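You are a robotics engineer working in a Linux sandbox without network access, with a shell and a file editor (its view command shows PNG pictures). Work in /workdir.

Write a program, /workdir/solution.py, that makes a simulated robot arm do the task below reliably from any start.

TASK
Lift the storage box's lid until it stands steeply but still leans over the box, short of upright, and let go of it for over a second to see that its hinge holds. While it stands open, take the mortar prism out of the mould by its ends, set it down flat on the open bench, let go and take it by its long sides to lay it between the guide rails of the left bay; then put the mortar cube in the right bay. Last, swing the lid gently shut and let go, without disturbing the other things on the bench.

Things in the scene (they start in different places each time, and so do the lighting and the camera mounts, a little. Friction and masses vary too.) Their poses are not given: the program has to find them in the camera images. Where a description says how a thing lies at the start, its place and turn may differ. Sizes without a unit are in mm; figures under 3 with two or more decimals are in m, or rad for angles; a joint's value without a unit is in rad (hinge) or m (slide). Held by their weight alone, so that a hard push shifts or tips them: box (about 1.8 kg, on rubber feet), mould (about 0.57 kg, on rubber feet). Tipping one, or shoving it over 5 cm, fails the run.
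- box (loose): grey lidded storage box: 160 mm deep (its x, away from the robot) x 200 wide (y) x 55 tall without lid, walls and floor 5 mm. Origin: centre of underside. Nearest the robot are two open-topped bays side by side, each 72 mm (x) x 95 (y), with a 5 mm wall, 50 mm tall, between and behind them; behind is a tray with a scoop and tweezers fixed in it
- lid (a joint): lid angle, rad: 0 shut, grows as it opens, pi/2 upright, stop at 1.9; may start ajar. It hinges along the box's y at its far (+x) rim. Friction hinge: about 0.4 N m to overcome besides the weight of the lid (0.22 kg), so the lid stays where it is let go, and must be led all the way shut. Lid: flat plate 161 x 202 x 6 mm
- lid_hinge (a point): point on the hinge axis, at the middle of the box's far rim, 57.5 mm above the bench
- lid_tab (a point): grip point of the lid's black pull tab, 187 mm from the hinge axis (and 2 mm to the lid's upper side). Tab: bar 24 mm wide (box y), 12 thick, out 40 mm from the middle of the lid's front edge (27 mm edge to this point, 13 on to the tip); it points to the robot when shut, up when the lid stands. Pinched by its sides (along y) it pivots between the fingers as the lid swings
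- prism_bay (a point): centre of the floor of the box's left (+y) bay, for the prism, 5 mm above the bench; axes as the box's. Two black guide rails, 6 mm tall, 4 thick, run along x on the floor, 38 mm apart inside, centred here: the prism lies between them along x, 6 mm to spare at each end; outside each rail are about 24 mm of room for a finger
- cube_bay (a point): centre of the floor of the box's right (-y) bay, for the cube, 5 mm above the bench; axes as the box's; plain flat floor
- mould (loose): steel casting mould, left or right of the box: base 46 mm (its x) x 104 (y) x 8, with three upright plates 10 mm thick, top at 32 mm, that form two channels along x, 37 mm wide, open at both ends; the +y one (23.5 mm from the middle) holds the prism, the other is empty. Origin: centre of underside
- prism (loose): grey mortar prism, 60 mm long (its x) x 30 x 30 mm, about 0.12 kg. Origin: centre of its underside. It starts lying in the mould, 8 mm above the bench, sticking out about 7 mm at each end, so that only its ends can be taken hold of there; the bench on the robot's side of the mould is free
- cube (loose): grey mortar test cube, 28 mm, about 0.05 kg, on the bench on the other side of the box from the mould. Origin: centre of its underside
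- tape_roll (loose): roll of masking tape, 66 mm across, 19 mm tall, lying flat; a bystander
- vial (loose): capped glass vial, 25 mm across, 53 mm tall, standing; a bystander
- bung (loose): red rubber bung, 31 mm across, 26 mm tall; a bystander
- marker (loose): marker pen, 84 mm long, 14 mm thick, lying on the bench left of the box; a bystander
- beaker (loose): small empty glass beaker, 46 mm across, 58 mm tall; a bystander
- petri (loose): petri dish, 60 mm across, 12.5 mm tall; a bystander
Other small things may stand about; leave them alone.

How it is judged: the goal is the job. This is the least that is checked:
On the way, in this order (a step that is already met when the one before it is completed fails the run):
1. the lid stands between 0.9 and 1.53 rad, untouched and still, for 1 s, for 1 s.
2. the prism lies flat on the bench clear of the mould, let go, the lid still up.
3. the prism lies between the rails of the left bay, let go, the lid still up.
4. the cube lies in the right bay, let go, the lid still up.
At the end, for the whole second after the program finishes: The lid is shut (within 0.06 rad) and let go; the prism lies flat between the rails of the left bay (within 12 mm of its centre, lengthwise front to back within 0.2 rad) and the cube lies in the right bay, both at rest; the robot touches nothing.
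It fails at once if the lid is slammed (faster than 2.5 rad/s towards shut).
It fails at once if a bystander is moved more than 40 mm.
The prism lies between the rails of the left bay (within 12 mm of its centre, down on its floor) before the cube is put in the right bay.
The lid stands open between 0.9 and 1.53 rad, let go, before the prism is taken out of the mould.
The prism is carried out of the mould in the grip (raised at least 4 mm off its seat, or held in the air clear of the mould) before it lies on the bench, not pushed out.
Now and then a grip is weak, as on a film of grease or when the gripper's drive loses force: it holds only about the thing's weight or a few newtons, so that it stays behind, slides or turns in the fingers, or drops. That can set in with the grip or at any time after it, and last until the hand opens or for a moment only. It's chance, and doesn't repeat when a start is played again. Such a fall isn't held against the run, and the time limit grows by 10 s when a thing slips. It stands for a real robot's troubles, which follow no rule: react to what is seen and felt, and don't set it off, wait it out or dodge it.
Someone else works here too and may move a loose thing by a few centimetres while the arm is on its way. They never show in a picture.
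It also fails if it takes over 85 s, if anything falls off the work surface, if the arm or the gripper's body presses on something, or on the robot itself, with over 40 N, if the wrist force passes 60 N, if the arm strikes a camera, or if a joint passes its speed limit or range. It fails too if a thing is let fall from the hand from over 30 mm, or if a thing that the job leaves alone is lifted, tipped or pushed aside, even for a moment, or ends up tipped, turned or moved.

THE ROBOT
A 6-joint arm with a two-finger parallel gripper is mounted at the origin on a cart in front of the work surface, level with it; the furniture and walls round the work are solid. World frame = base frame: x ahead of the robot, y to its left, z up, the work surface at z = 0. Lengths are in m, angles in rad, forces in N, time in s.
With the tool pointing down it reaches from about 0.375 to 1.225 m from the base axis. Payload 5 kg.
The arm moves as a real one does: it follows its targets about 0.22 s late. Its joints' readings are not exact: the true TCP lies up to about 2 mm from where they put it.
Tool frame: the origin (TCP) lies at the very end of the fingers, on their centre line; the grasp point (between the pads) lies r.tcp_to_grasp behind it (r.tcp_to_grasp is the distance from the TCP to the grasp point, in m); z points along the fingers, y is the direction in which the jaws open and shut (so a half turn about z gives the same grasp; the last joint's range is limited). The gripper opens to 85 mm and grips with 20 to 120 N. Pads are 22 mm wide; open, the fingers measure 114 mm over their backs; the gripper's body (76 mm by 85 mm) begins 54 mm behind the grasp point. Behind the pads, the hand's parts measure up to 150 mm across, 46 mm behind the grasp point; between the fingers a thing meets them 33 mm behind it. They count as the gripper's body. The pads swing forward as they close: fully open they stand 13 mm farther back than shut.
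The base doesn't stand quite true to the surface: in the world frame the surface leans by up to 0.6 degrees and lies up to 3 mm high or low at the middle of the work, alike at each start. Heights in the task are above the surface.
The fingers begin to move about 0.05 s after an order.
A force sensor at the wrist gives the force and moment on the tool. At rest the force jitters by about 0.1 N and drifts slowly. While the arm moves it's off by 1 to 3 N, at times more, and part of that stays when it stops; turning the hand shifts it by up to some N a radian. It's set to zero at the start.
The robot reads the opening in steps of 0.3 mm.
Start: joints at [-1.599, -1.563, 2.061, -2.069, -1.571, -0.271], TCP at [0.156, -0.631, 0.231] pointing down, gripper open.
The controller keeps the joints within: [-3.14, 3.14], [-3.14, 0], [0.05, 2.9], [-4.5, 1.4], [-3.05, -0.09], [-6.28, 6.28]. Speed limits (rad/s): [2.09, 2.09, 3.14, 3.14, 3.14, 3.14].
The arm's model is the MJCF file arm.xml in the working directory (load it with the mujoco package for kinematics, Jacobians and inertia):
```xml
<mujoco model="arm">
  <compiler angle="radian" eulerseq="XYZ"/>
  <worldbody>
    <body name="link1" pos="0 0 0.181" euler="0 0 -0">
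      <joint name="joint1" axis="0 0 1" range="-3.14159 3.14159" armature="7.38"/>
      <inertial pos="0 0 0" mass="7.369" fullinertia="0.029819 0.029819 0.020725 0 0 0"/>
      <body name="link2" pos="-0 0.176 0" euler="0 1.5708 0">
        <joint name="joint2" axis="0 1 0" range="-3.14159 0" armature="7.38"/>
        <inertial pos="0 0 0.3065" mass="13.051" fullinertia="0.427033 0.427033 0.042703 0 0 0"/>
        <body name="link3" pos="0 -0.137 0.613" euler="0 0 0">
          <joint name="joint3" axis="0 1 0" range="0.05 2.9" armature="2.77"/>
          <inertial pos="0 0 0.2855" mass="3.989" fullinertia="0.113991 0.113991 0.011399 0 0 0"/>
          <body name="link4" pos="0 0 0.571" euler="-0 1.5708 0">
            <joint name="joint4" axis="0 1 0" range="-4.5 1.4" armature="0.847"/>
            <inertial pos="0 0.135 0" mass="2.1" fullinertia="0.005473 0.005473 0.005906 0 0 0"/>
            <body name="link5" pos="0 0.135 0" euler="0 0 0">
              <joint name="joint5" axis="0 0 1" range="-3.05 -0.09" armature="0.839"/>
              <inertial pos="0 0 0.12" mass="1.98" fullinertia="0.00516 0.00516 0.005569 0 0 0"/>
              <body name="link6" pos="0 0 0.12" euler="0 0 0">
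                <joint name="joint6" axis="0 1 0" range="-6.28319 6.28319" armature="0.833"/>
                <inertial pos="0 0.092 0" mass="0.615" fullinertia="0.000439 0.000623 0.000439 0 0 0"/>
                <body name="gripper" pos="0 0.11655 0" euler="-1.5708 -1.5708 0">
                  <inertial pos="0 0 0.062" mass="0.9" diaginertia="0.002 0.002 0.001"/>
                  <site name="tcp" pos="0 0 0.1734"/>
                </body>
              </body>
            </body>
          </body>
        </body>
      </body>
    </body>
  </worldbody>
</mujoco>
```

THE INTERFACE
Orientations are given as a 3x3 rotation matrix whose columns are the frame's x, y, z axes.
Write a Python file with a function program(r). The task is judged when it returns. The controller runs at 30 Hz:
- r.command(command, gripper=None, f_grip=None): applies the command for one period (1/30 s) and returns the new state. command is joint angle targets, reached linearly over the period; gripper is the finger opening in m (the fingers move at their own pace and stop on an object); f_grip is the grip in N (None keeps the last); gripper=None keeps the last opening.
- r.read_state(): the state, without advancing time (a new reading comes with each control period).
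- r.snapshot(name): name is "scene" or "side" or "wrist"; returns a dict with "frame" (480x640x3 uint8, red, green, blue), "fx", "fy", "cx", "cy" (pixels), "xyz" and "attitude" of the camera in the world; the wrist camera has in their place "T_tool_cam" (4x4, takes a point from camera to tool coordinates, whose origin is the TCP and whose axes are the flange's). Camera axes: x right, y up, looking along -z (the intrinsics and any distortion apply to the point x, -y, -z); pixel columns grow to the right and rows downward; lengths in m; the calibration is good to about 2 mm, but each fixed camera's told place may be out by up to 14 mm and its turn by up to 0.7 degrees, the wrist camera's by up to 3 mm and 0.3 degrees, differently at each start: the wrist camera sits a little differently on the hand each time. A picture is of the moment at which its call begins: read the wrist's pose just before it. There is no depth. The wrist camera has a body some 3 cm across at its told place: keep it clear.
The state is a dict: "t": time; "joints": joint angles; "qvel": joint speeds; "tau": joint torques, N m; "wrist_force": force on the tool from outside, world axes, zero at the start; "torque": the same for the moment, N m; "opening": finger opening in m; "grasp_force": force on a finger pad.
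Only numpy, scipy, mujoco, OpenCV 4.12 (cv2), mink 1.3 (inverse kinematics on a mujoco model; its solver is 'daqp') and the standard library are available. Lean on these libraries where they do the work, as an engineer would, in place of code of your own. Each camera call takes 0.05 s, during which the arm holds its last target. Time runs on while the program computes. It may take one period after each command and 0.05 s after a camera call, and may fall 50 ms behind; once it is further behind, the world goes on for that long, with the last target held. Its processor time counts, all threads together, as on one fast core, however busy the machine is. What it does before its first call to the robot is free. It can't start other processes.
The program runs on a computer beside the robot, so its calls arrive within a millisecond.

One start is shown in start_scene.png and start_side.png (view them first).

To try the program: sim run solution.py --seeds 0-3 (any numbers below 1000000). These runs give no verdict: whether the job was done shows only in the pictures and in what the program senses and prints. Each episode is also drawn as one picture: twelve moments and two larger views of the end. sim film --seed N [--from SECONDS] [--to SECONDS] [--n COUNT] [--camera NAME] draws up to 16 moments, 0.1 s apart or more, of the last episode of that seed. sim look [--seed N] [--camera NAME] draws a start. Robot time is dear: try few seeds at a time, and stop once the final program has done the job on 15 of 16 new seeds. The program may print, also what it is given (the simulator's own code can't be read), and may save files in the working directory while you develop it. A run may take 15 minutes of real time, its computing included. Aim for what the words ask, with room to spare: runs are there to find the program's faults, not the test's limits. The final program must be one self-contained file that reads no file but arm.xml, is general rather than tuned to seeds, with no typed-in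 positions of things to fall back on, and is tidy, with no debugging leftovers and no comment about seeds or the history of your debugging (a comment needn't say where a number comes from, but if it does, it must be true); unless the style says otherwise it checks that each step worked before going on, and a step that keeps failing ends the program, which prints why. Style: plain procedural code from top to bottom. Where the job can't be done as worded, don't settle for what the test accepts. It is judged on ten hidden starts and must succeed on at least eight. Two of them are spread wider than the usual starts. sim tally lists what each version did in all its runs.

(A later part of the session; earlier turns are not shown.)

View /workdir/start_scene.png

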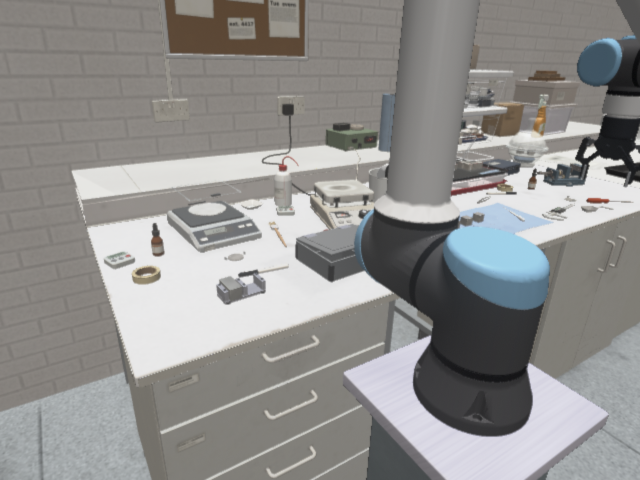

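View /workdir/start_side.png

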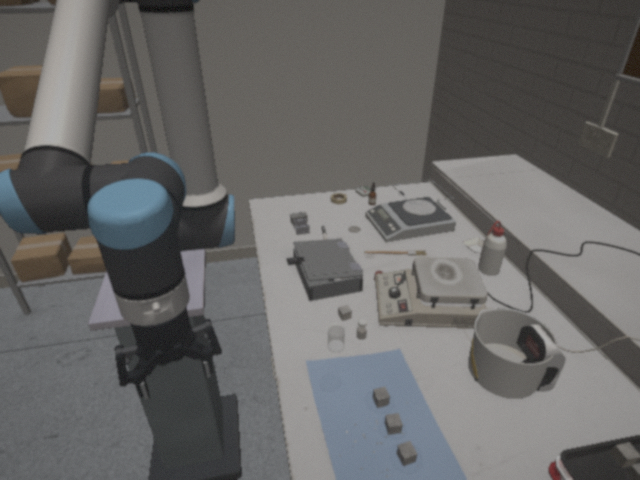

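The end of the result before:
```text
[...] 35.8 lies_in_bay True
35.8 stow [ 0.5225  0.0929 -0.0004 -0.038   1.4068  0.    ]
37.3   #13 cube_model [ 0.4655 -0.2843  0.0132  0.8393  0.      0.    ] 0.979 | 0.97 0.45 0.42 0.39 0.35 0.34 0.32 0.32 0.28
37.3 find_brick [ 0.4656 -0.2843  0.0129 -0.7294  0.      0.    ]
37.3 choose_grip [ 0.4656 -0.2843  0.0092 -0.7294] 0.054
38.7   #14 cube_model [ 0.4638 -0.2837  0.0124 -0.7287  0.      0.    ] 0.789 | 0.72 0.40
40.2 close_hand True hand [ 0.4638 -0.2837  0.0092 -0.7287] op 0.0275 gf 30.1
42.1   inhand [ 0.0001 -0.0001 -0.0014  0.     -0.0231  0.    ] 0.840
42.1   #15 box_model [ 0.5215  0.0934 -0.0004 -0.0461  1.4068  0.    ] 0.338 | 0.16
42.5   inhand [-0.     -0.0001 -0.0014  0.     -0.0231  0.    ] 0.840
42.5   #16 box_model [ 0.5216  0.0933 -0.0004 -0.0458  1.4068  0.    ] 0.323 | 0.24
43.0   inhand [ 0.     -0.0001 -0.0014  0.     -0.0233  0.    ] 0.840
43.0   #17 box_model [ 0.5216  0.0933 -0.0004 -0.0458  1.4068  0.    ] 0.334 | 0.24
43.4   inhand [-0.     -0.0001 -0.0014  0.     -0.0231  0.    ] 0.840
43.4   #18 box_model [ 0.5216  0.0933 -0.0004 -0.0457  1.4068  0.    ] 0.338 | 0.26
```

```bash
cd /workdir; python dev/show.py 2b42 3 4 6 7 8 9 11 12 15; cat > dev/tr.py <<'E'
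import sys,pickle,numpy as np
T=np.array(pickle.load(open(f'data/r_{sys.argv[1]}.pkl','rb'))['ticks'])
for a in sys.argv[2:]:
    t0,t1,k=map(float,a.split(','));print()
    for x in T[(T[:,0]>t0)&(T[:,0]<t1)][::int(k)]: print('%.2f cz %.1f m %.1f %.1f %.1f y%.2f F %.1f %.1f %.1f op %.1f gf %.1f'%(x[0],x[3]*1e3,*x[5:8]*1e3,x[8],*x[9:12],x[12]*1e3,x[13]))
E
python dev/tr.py 2b42 6.8,10.6,4 19.8,22,2 33,34.4,2
```

View /workdir/data/m.png

```text

6.82 cz 81.6 m 417.7 97.8 82.1 y-0.04 F 5.5 -11.7 -0.6 op 55.1 gf 0.0
6.95 cz 81.6 m 417.8 97.8 81.7 y-0.04 F 5.4 -11.4 -0.0 op 55.1 gf 0.0
7.08 cz 81.6 m 417.9 97.8 81.6 y-0.04 F 5.6 -11.5 -0.5 op 44.4 gf 0.0
7.22 cz 81.6 m 417.9 97.8 81.6 y-0.04 F 4.9 -11.3 0.7 op 24.3 gf 1.5
7.35 cz 81.6 m 417.8 98.0 81.6 y-0.04 F 5.3 -8.8 0.7 op 23.4 gf 25.9
7.48 cz 82.5 m 417.8 98.0 81.7 y-0.04 F 7.3 -9.0 -3.2 op 23.4 gf 25.5
7.62 cz 86.1 m 418.1 98.0 83.1 y-0.04 F 8.9 -9.3 -5.3 op 23.4 gf 25.2
7.75 cz 92.2 m 419.0 97.9 87.0 y-0.04 F 8.3 -9.7 -6.1 op 23.4 gf 25.1
7.88 cz 100.4 m 420.7 97.8 93.3 y-0.04 F 6.8 -10.3 -5.1 op 23.4 gf 25.1
8.02 cz 110.4 m 423.3 97.7 101.7 y-0.04 F 5.7 -11.8 -6.0 op 23.4 gf 25.1
8.15 cz 121.8 m 427.1 97.5 111.9 y-0.04 F 5.4 -12.4 -6.2 op 23.4 gf 25.1
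8.28 cz 134.0 m 432.1 97.3 123.4 y-0.04 F 6.4 -12.3 -6.3 op 23.4 gf 25.0
8.42 cz 146.6 m 438.6 97.0 135.6 y-0.04 F 4.6 -12.8 -5.5 op 23.4 gf 25.1
8.55 cz 159.3 m 446.5 96.6 148.2 y-0.04 F 5.2 -12.4 -6.2 op 23.4 gf 25.0
8.68 cz 171.4 m 455.8 96.1 160.7 y-0.04 F 4.0 -12.9 -6.1 op 23.4 gf 25.1
8.82 cz 182.7 m 466.5 95.6 172.6 y-0.04 F 3.5 -11.5 -6.0 op 23.4 gf 25.1
8.95 cz 192.9 m 478.3 95.1 183.8 y-0.04 F 1.0 -13.4 -4.4 op 23.4 gf 25.2
9.08 cz 201.9 m 490.8 94.5 193.8 y-0.04 F 1.6 -13.2 -3.4 op 23.4 gf 25.2
9.22 cz 209.3 m 503.8 93.9 202.5 y-0.04 F 1.5 -12.8 -3.7 op 23.4 gf 25.2
9.35 cz 215.3 m 516.7 93.3 209.7 y-0.04 F 2.4 -11.7 -2.6 op 23.4 gf 25.3
9.48 cz 219.9 m 529.2 92.7 215.6 y-0.04 F 1.5 -12.1 -1.0 op 23.4 gf 25.4
9.62 cz 223.2 m 540.8 92.2 220.0 y-0.04 F 2.2 -12.1 0.1 op 23.4 gf 25.5
9.75 cz 225.5 m 551.0 91.7 223.2 y-0.04 F 1.1 -12.5 0.5 op 23.4 gf 25.6
9.88 cz 227.0 m 559.5 91.3 225.4 y-0.04 F 1.2 -11.9 0.9 op 23.4 gf 25.7
10.02 cz 227.7 m 565.9 91.0 226.9 y-0.04 F 0.5 -11.0 1.9 op 23.4 gf 25.8
10.15 cz 228.0 m 569.7 90.9 227.6 y-0.04 F 1.8 -10.8 2.2 op 23.4 gf 25.8
10.28 cz 228.0 m 570.9 90.8 227.8 y-0.04 F 1.1 -11.6 2.8 op 23.4 gf 25.9
10.42 cz 228.0 m 571.3 90.7 228.0 y-0.04 F 5.7 -11.8 0.2 op 39.1 gf 0.0
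10.55 cz 229.7 m 571.3 90.7 228.0 y-0.04 F 5.9 -11.6 -0.2 op 50.0 gf 0.0

19.82 cz 43.6 m 402.9 411.9 49.1 y-1.86 F -7.4 -14.5 -1.3 op 59.5 gf 32.6
19.89 cz 37.5 m 402.9 411.9 45.9 y-1.86 F -7.7 -14.5 -1.1 op 59.5 gf 32.6
19.96 cz 30.5 m 402.9 411.9 40.9 y-1.86 F -7.2 -14.5 -0.4 op 59.5 gf 32.6
20.02 cz 23.7 m 402.9 411.9 34.7 y-1.86 F -7.0 -14.4 -1.5 op 59.5 gf 32.6
20.09 cz 18.0 m 402.9 411.9 28.0 y-1.86 F -6.4 -14.5 -2.2 op 59.5 gf 32.6
20.16 cz 14.1 m 402.8 411.8 21.9 y-1.86 F -7.0 -15.2 -1.9 op 59.5 gf 32.6
20.23 cz 12.3 m 402.7 411.7 17.1 y-1.86 F -7.8 -14.3 -2.4 op 59.5 gf 32.6
20.29 cz 12.0 m 402.6 411.7 14.0 y-1.86 F -7.1 -14.3 -2.2 op 59.5 gf 32.6
20.36 cz 12.0 m 402.6 411.7 12.6 y-1.86 F -7.4 -14.6 -2.1 op 59.5 gf 32.6
20.43 cz 12.0 m 402.7 411.7 12.1 y-1.86 F -7.0 -14.6 -1.9 op 59.5 gf 32.6
20.49 cz 12.0 m 402.7 411.8 12.0 y-1.86 F -7.0 -14.5 -1.8 op 59.5 gf 32.6
20.56 cz 11.1 m 402.8 411.8 11.9 y-1.86 F -6.8 -14.5 -1.4 op 59.5 gf 32.6
20.62 cz 10.2 m 402.8 411.8 11.4 y-1.86 F -6.7 -14.4 -1.8 op 59.5 gf 32.6
20.69 cz 9.2 m 402.8 411.8 10.6 y-1.86 F -6.4 -14.3 -1.8 op 59.5 gf 32.6
20.76 cz 8.3 m 402.8 411.8 9.7 y-1.86 F -7.0 -14.3 -1.7 op 59.5 gf 32.6
20.82 cz 7.4 m 402.8 411.8 8.8 y-1.86 F -7.3 -14.5 -1.3 op 59.5 gf 32.6
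20.89 cz 6.4 m 402.8 411.8 7.9 y-1.86 F -7.1 -14.6 -1.6 op 59.5 gf 32.6
20.96 cz 5.5 m 402.8 411.8 6.9 y-1.86 F -7.0 -14.3 -1.6 op 59.5 gf 32.6
21.02 cz 4.6 m 402.8 411.8 6.0 y-1.86 F -7.3 -14.0 -1.5 op 59.5 gf 32.6
21.09 cz 6.0 m 403.2 412.1 5.6 y-1.86 F -19.3 -20.0 37.1 op 59.5 gf 37.1
21.16 cz 6.0 m 403.3 412.2 5.9 y-1.86 F -6.4 -14.1 -0.7 op 59.5 gf 32.7
21.23 cz 6.0 m 403.0 411.9 5.9 y-1.86 F -6.7 -14.2 -0.7 op 59.5 gf 32.6
21.29 cz 6.0 m 402.9 411.9 5.9 y-1.86 F -6.9 -13.9 -0.9 op 59.5 gf 32.6
21.36 cz 6.0 m 402.8 411.8 5.9 y-1.86 F -7.4 -14.1 0.2 op 60.7 gf 0.0
21.43 cz 6.0 m 402.9 411.8 6.0 y-1.86 F -7.1 -13.9 0.3 op 69.9 gf 0.0
21.49 cz 6.0 m 402.9 411.9 6.0 y-1.86 F -7.3 -13.9 0.3 op 75.8 gf 0.0
21.56 cz 7.7 m 402.9 411.9 6.0 y-1.86 F -7.1 -13.9 -0.0 op 74.6 gf 0.0
21.62 cz 16.5 m 402.7 411.8 7.0 y-1.86 F -6.9 -14.1 -1.5 op 65.7 gf 0.0
21.69 cz 32.5 m 402.5 411.6 12.2 y-1.86 F -7.9 -14.0 -3.9 op 59.2 gf 40.9
21.76 cz 51.0 m 402.4 411.5 23.6 y-1.86 F -6.8 -13.3 -2.8 op 59.2 gf 40.9
21.82 cz 66.1 m 402.6 411.7 39.6 y-1.86 F -5.7 -14.3 -2.2 op 59.2 gf 40.9
21.89 cz 73.7 m 403.1 412.0 55.5 y-1.86 F -6.8 -15.2 -0.1 op 59.2 gf 40.9
21.96 cz 74.7 m 403.4 412.2 66.9 y-1.86 F -6.8 -13.1 0.7 op 59.2 gf 40.9

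33.02 cz 22.5 m 483.8 145.3 24.0 y-0.04 F 5.6 -11.6 -1.4 op 29.3 gf 30.0
33.09 cz 21.6 m 483.8 145.3 23.0 y-0.04 F 5.8 -11.3 -1.2 op 29.3 gf 30.0
33.16 cz 20.6 m 483.8 145.3 22.1 y-0.04 F 6.3 -11.3 -1.5 op 29.3 gf 30.0
33.23 cz 19.7 m 483.8 145.3 21.2 y-0.04 F 6.3 -11.6 -1.5 op 29.3 gf 30.0
33.29 cz 18.8 m 483.8 145.3 20.2 y-0.04 F 6.0 -11.2 -1.4 op 29.3 gf 30.0
33.36 cz 17.8 m 483.8 145.3 19.3 y-0.04 F 6.3 -11.8 -1.2 op 29.3 gf 30.0
33.42 cz 16.9 m 483.8 145.3 18.4 y-0.04 F 6.0 -11.6 -1.2 op 29.3 gf 30.0
33.49 cz 16.0 m 483.8 145.3 17.4 y-0.04 F 5.8 -11.2 -1.5 op 29.3 gf 30.0
33.56 cz 15.0 m 483.8 145.3 16.5 y-0.04 F 5.9 -11.9 -1.6 op 29.3 gf 30.0
33.62 cz 14.1 m 483.8 145.3 15.6 y-0.04 F 5.9 -11.1 -1.8 op 29.3 gf 30.0
33.69 cz 13.2 m 483.8 145.3 14.6 y-0.04 F 5.8 -11.4 -1.8 op 29.3 gf 30.0
33.76 cz 12.2 m 483.7 145.3 13.7 y-0.04 F 5.9 -11.6 -1.9 op 29.3 gf 30.0
33.83 cz 11.3 m 483.8 145.3 12.8 y-0.04 F 6.3 -11.8 -1.1 op 29.3 gf 30.0
33.89 cz 10.4 m 483.9 145.3 12.0 y-0.04 F -2.3 -11.9 20.2 op 29.3 gf 32.6
33.96 cz 12.3 m 484.3 145.3 11.7 y-0.04 F -6.4 -11.2 29.3 op 29.3 gf 34.0
34.02 cz 12.3 m 484.3 145.3 12.2 y-0.04 F 6.3 -12.1 0.5 op 29.3 gf 30.2
34.09 cz 12.3 m 484.1 145.3 12.3 y-0.04 F 6.4 -11.8 0.1 op 29.3 gf 30.2
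34.16 cz 12.3 m 484.0 145.3 12.3 y-0.04 F 6.2 -11.9 0.1 op 29.3 gf 30.2
34.23 cz 12.3 m 483.9 145.3 12.3 y-0.04 F 5.7 -12.0 0.1 op 35.2 gf 0.0
34.29 cz 12.4 m 483.9 145.3 12.3 y-0.04 F 5.8 -11.8 -0.0 op 37.9 gf 0.0
34.36 cz 15.3 m 483.8 145.3 12.4 y-0.04 F 6.1 -11.8 -0.3 op 37.9 gf 0.0
```

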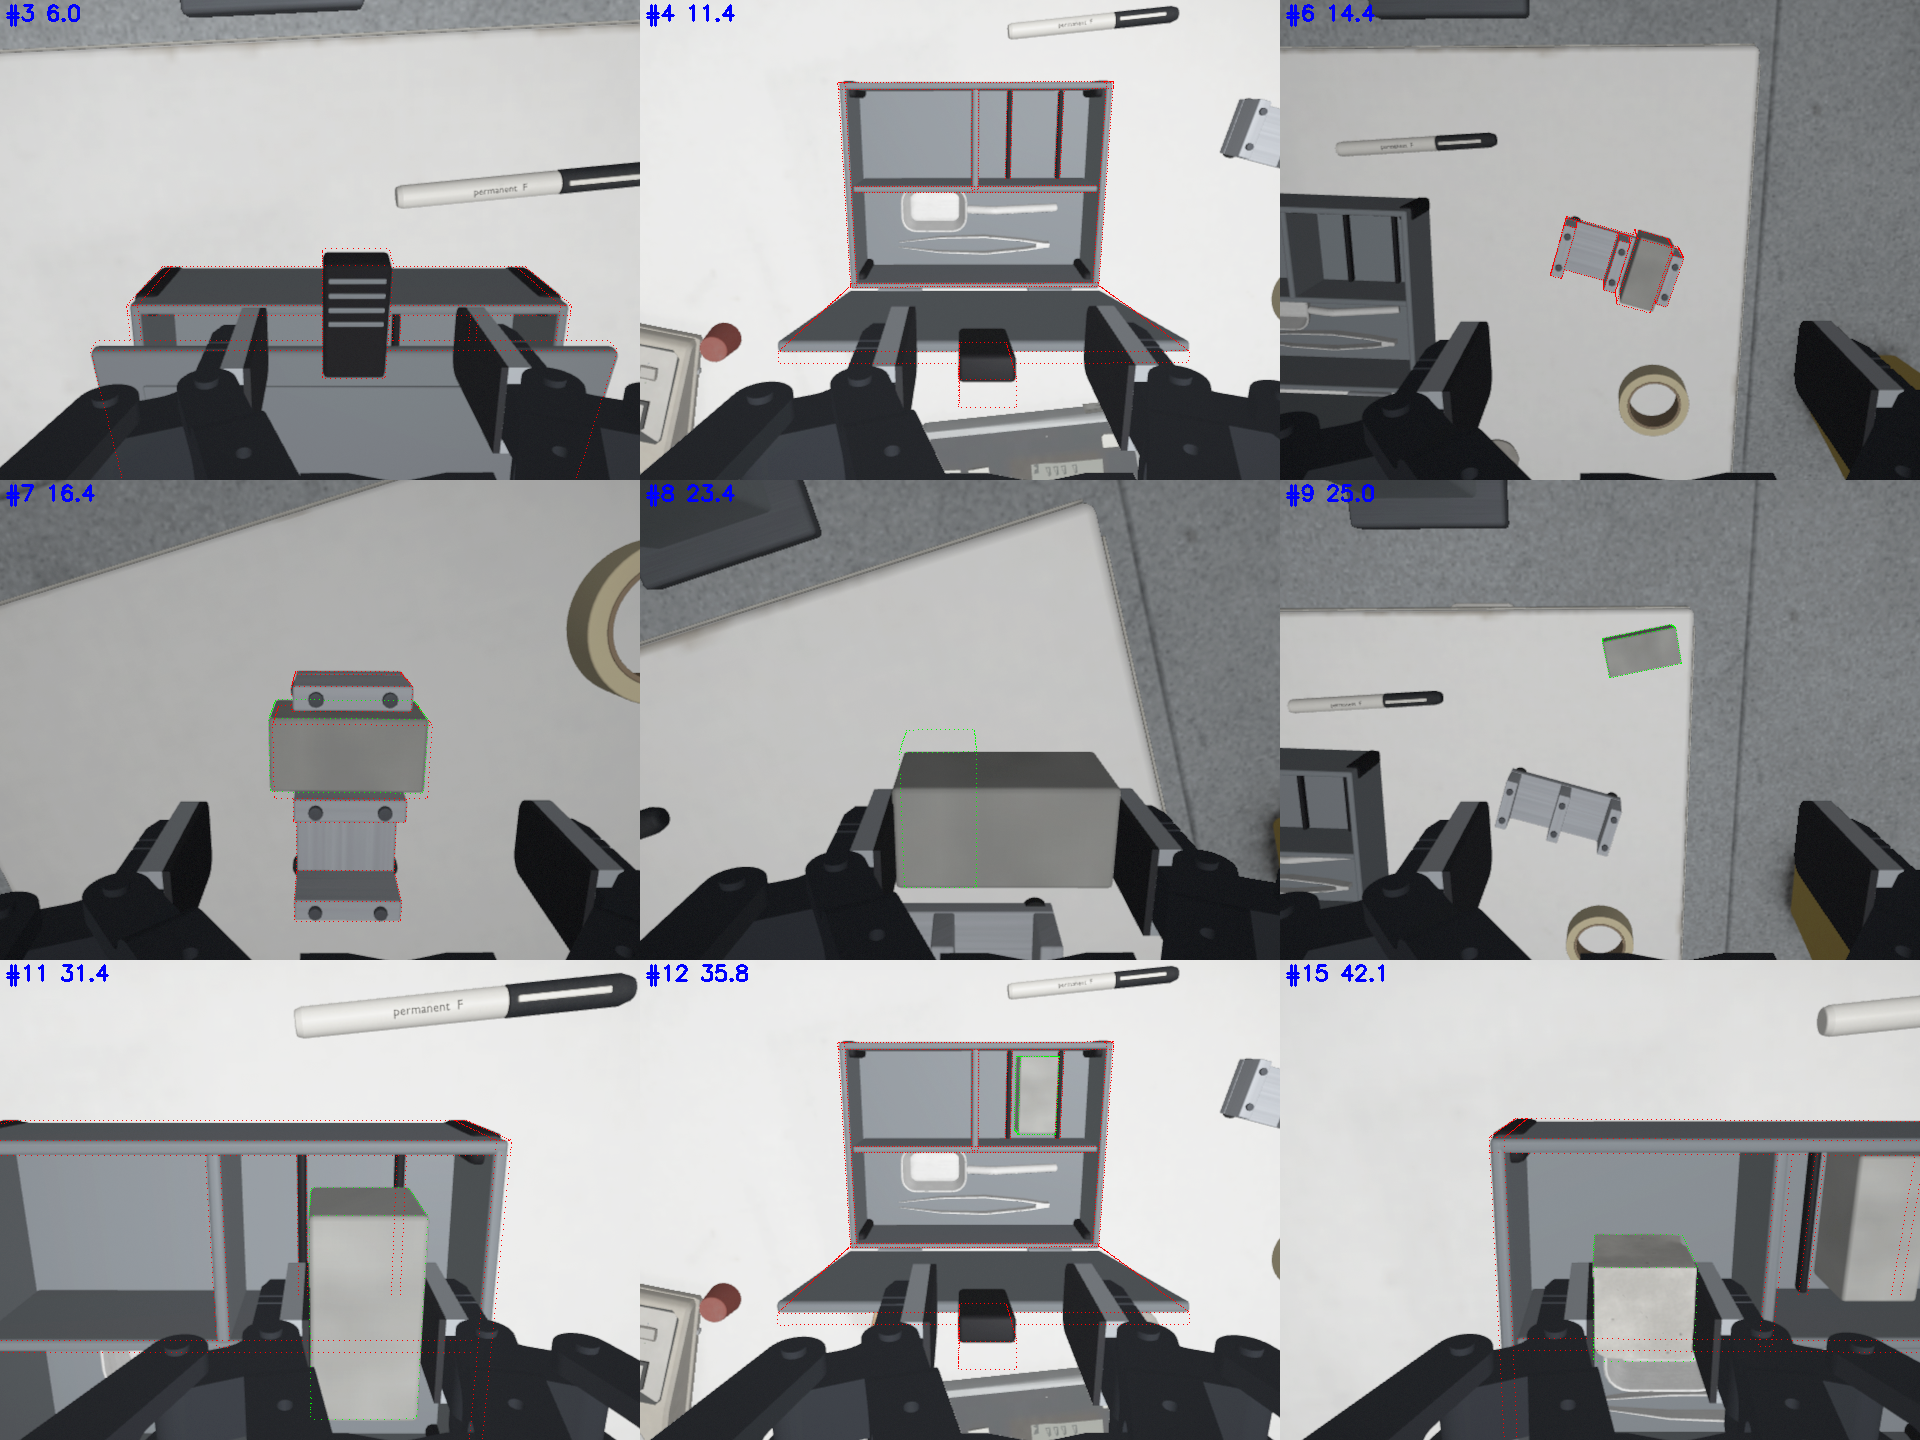

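```bash
cd /workdir; cat > dev/t3.py <<'E'
from t1 import *
import a_vision as A
L=pickle.load(open('data/r_2b42.pkl','rb'));I=[]
b=np.array([0.5225,0.0928,-0.0004,-0.0375,0,0])
for i,th,(u0,v0) in((4,1.40,(290,270)),(4,1.375,(290,270)),(4,1.355,(290,270)),(4,1.40,(120,260)),(4,1.375,(120,260)),(4,1.355,(120,260)),(3,.19,(290,235)),(3,.19,(80,255)),(2,.19,(280,10))):
    a=L['shots'][i][0];v=make_view(*a);im=cv2.resize((255*(a[0]['frame']/255)**.5).astype('u1'),None,fx=4,fy=4,interpolation=cv2.INTER_CUBIC);b[4]=th
    bl=box_model(b);p,d=edge_points(bl,.001);p=p[unhidden(v,p,bl)]
    for u in project(v,p): cv2.circle(im,tuple(((u+.5)*4).astype(int)),1,(255,0,0),-1)
    I.append(im[v0*4:v0*4+560,u0*4:u0*4+560]);print(th,refine(v,box_model,b,[.02,.02,.003,.2,.2,0]))
cv2.imwrite(f'data/m.png',np.vstack([np.hstack(I[i:i+3]) for i in (0,3,6)])[...,::-1])
E
python dev/t3.py
```

View /workdir/data/m.png

```text
1.4 (array([ 0.5224,  0.0928, -0.0004, -0.0369,  1.4057,  0.    ]), np.float64(0.7593360995850622))
1.375 (array([ 0.5225,  0.0928, -0.0006, -0.0363,  1.3718,  0.    ]), np.float64(0.7543859649122807))
1.355 (array([ 0.5225,  0.0928, -0.0006, -0.0363,  1.3718,  0.    ]), np.float64(0.7530364372469636))
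1.4 (array([ 0.5224,  0.0928, -0.0004, -0.0369,  1.4057,  0.    ]), np.float64(0.7593360995850622))
1.375 (array([ 0.5225,  0.0928, -0.0006, -0.0363,  1.3718,  0.    ]), np.float64(0.7543859649122807))
1.355 (array([ 0.5225,  0.0928, -0.0006, -0.0363,  1.3718,  0.    ]), np.float64(0.7530364372469636))
0.19 (array([ 0.5219,  0.0938, -0.0024, -0.039 ,  0.1933,  0.    ]), np.float64(0.6345514950166113))
0.19 (array([ 0.5219,  0.0938, -0.0024, -0.039 ,  0.1933,  0.    ]), np.float64(0.6345514950166113))
0.19 (array([ 0.5224,  0.0931, -0.0001, -0.0377,  0.1898,  0.    ]), np.float64(0.8))
```

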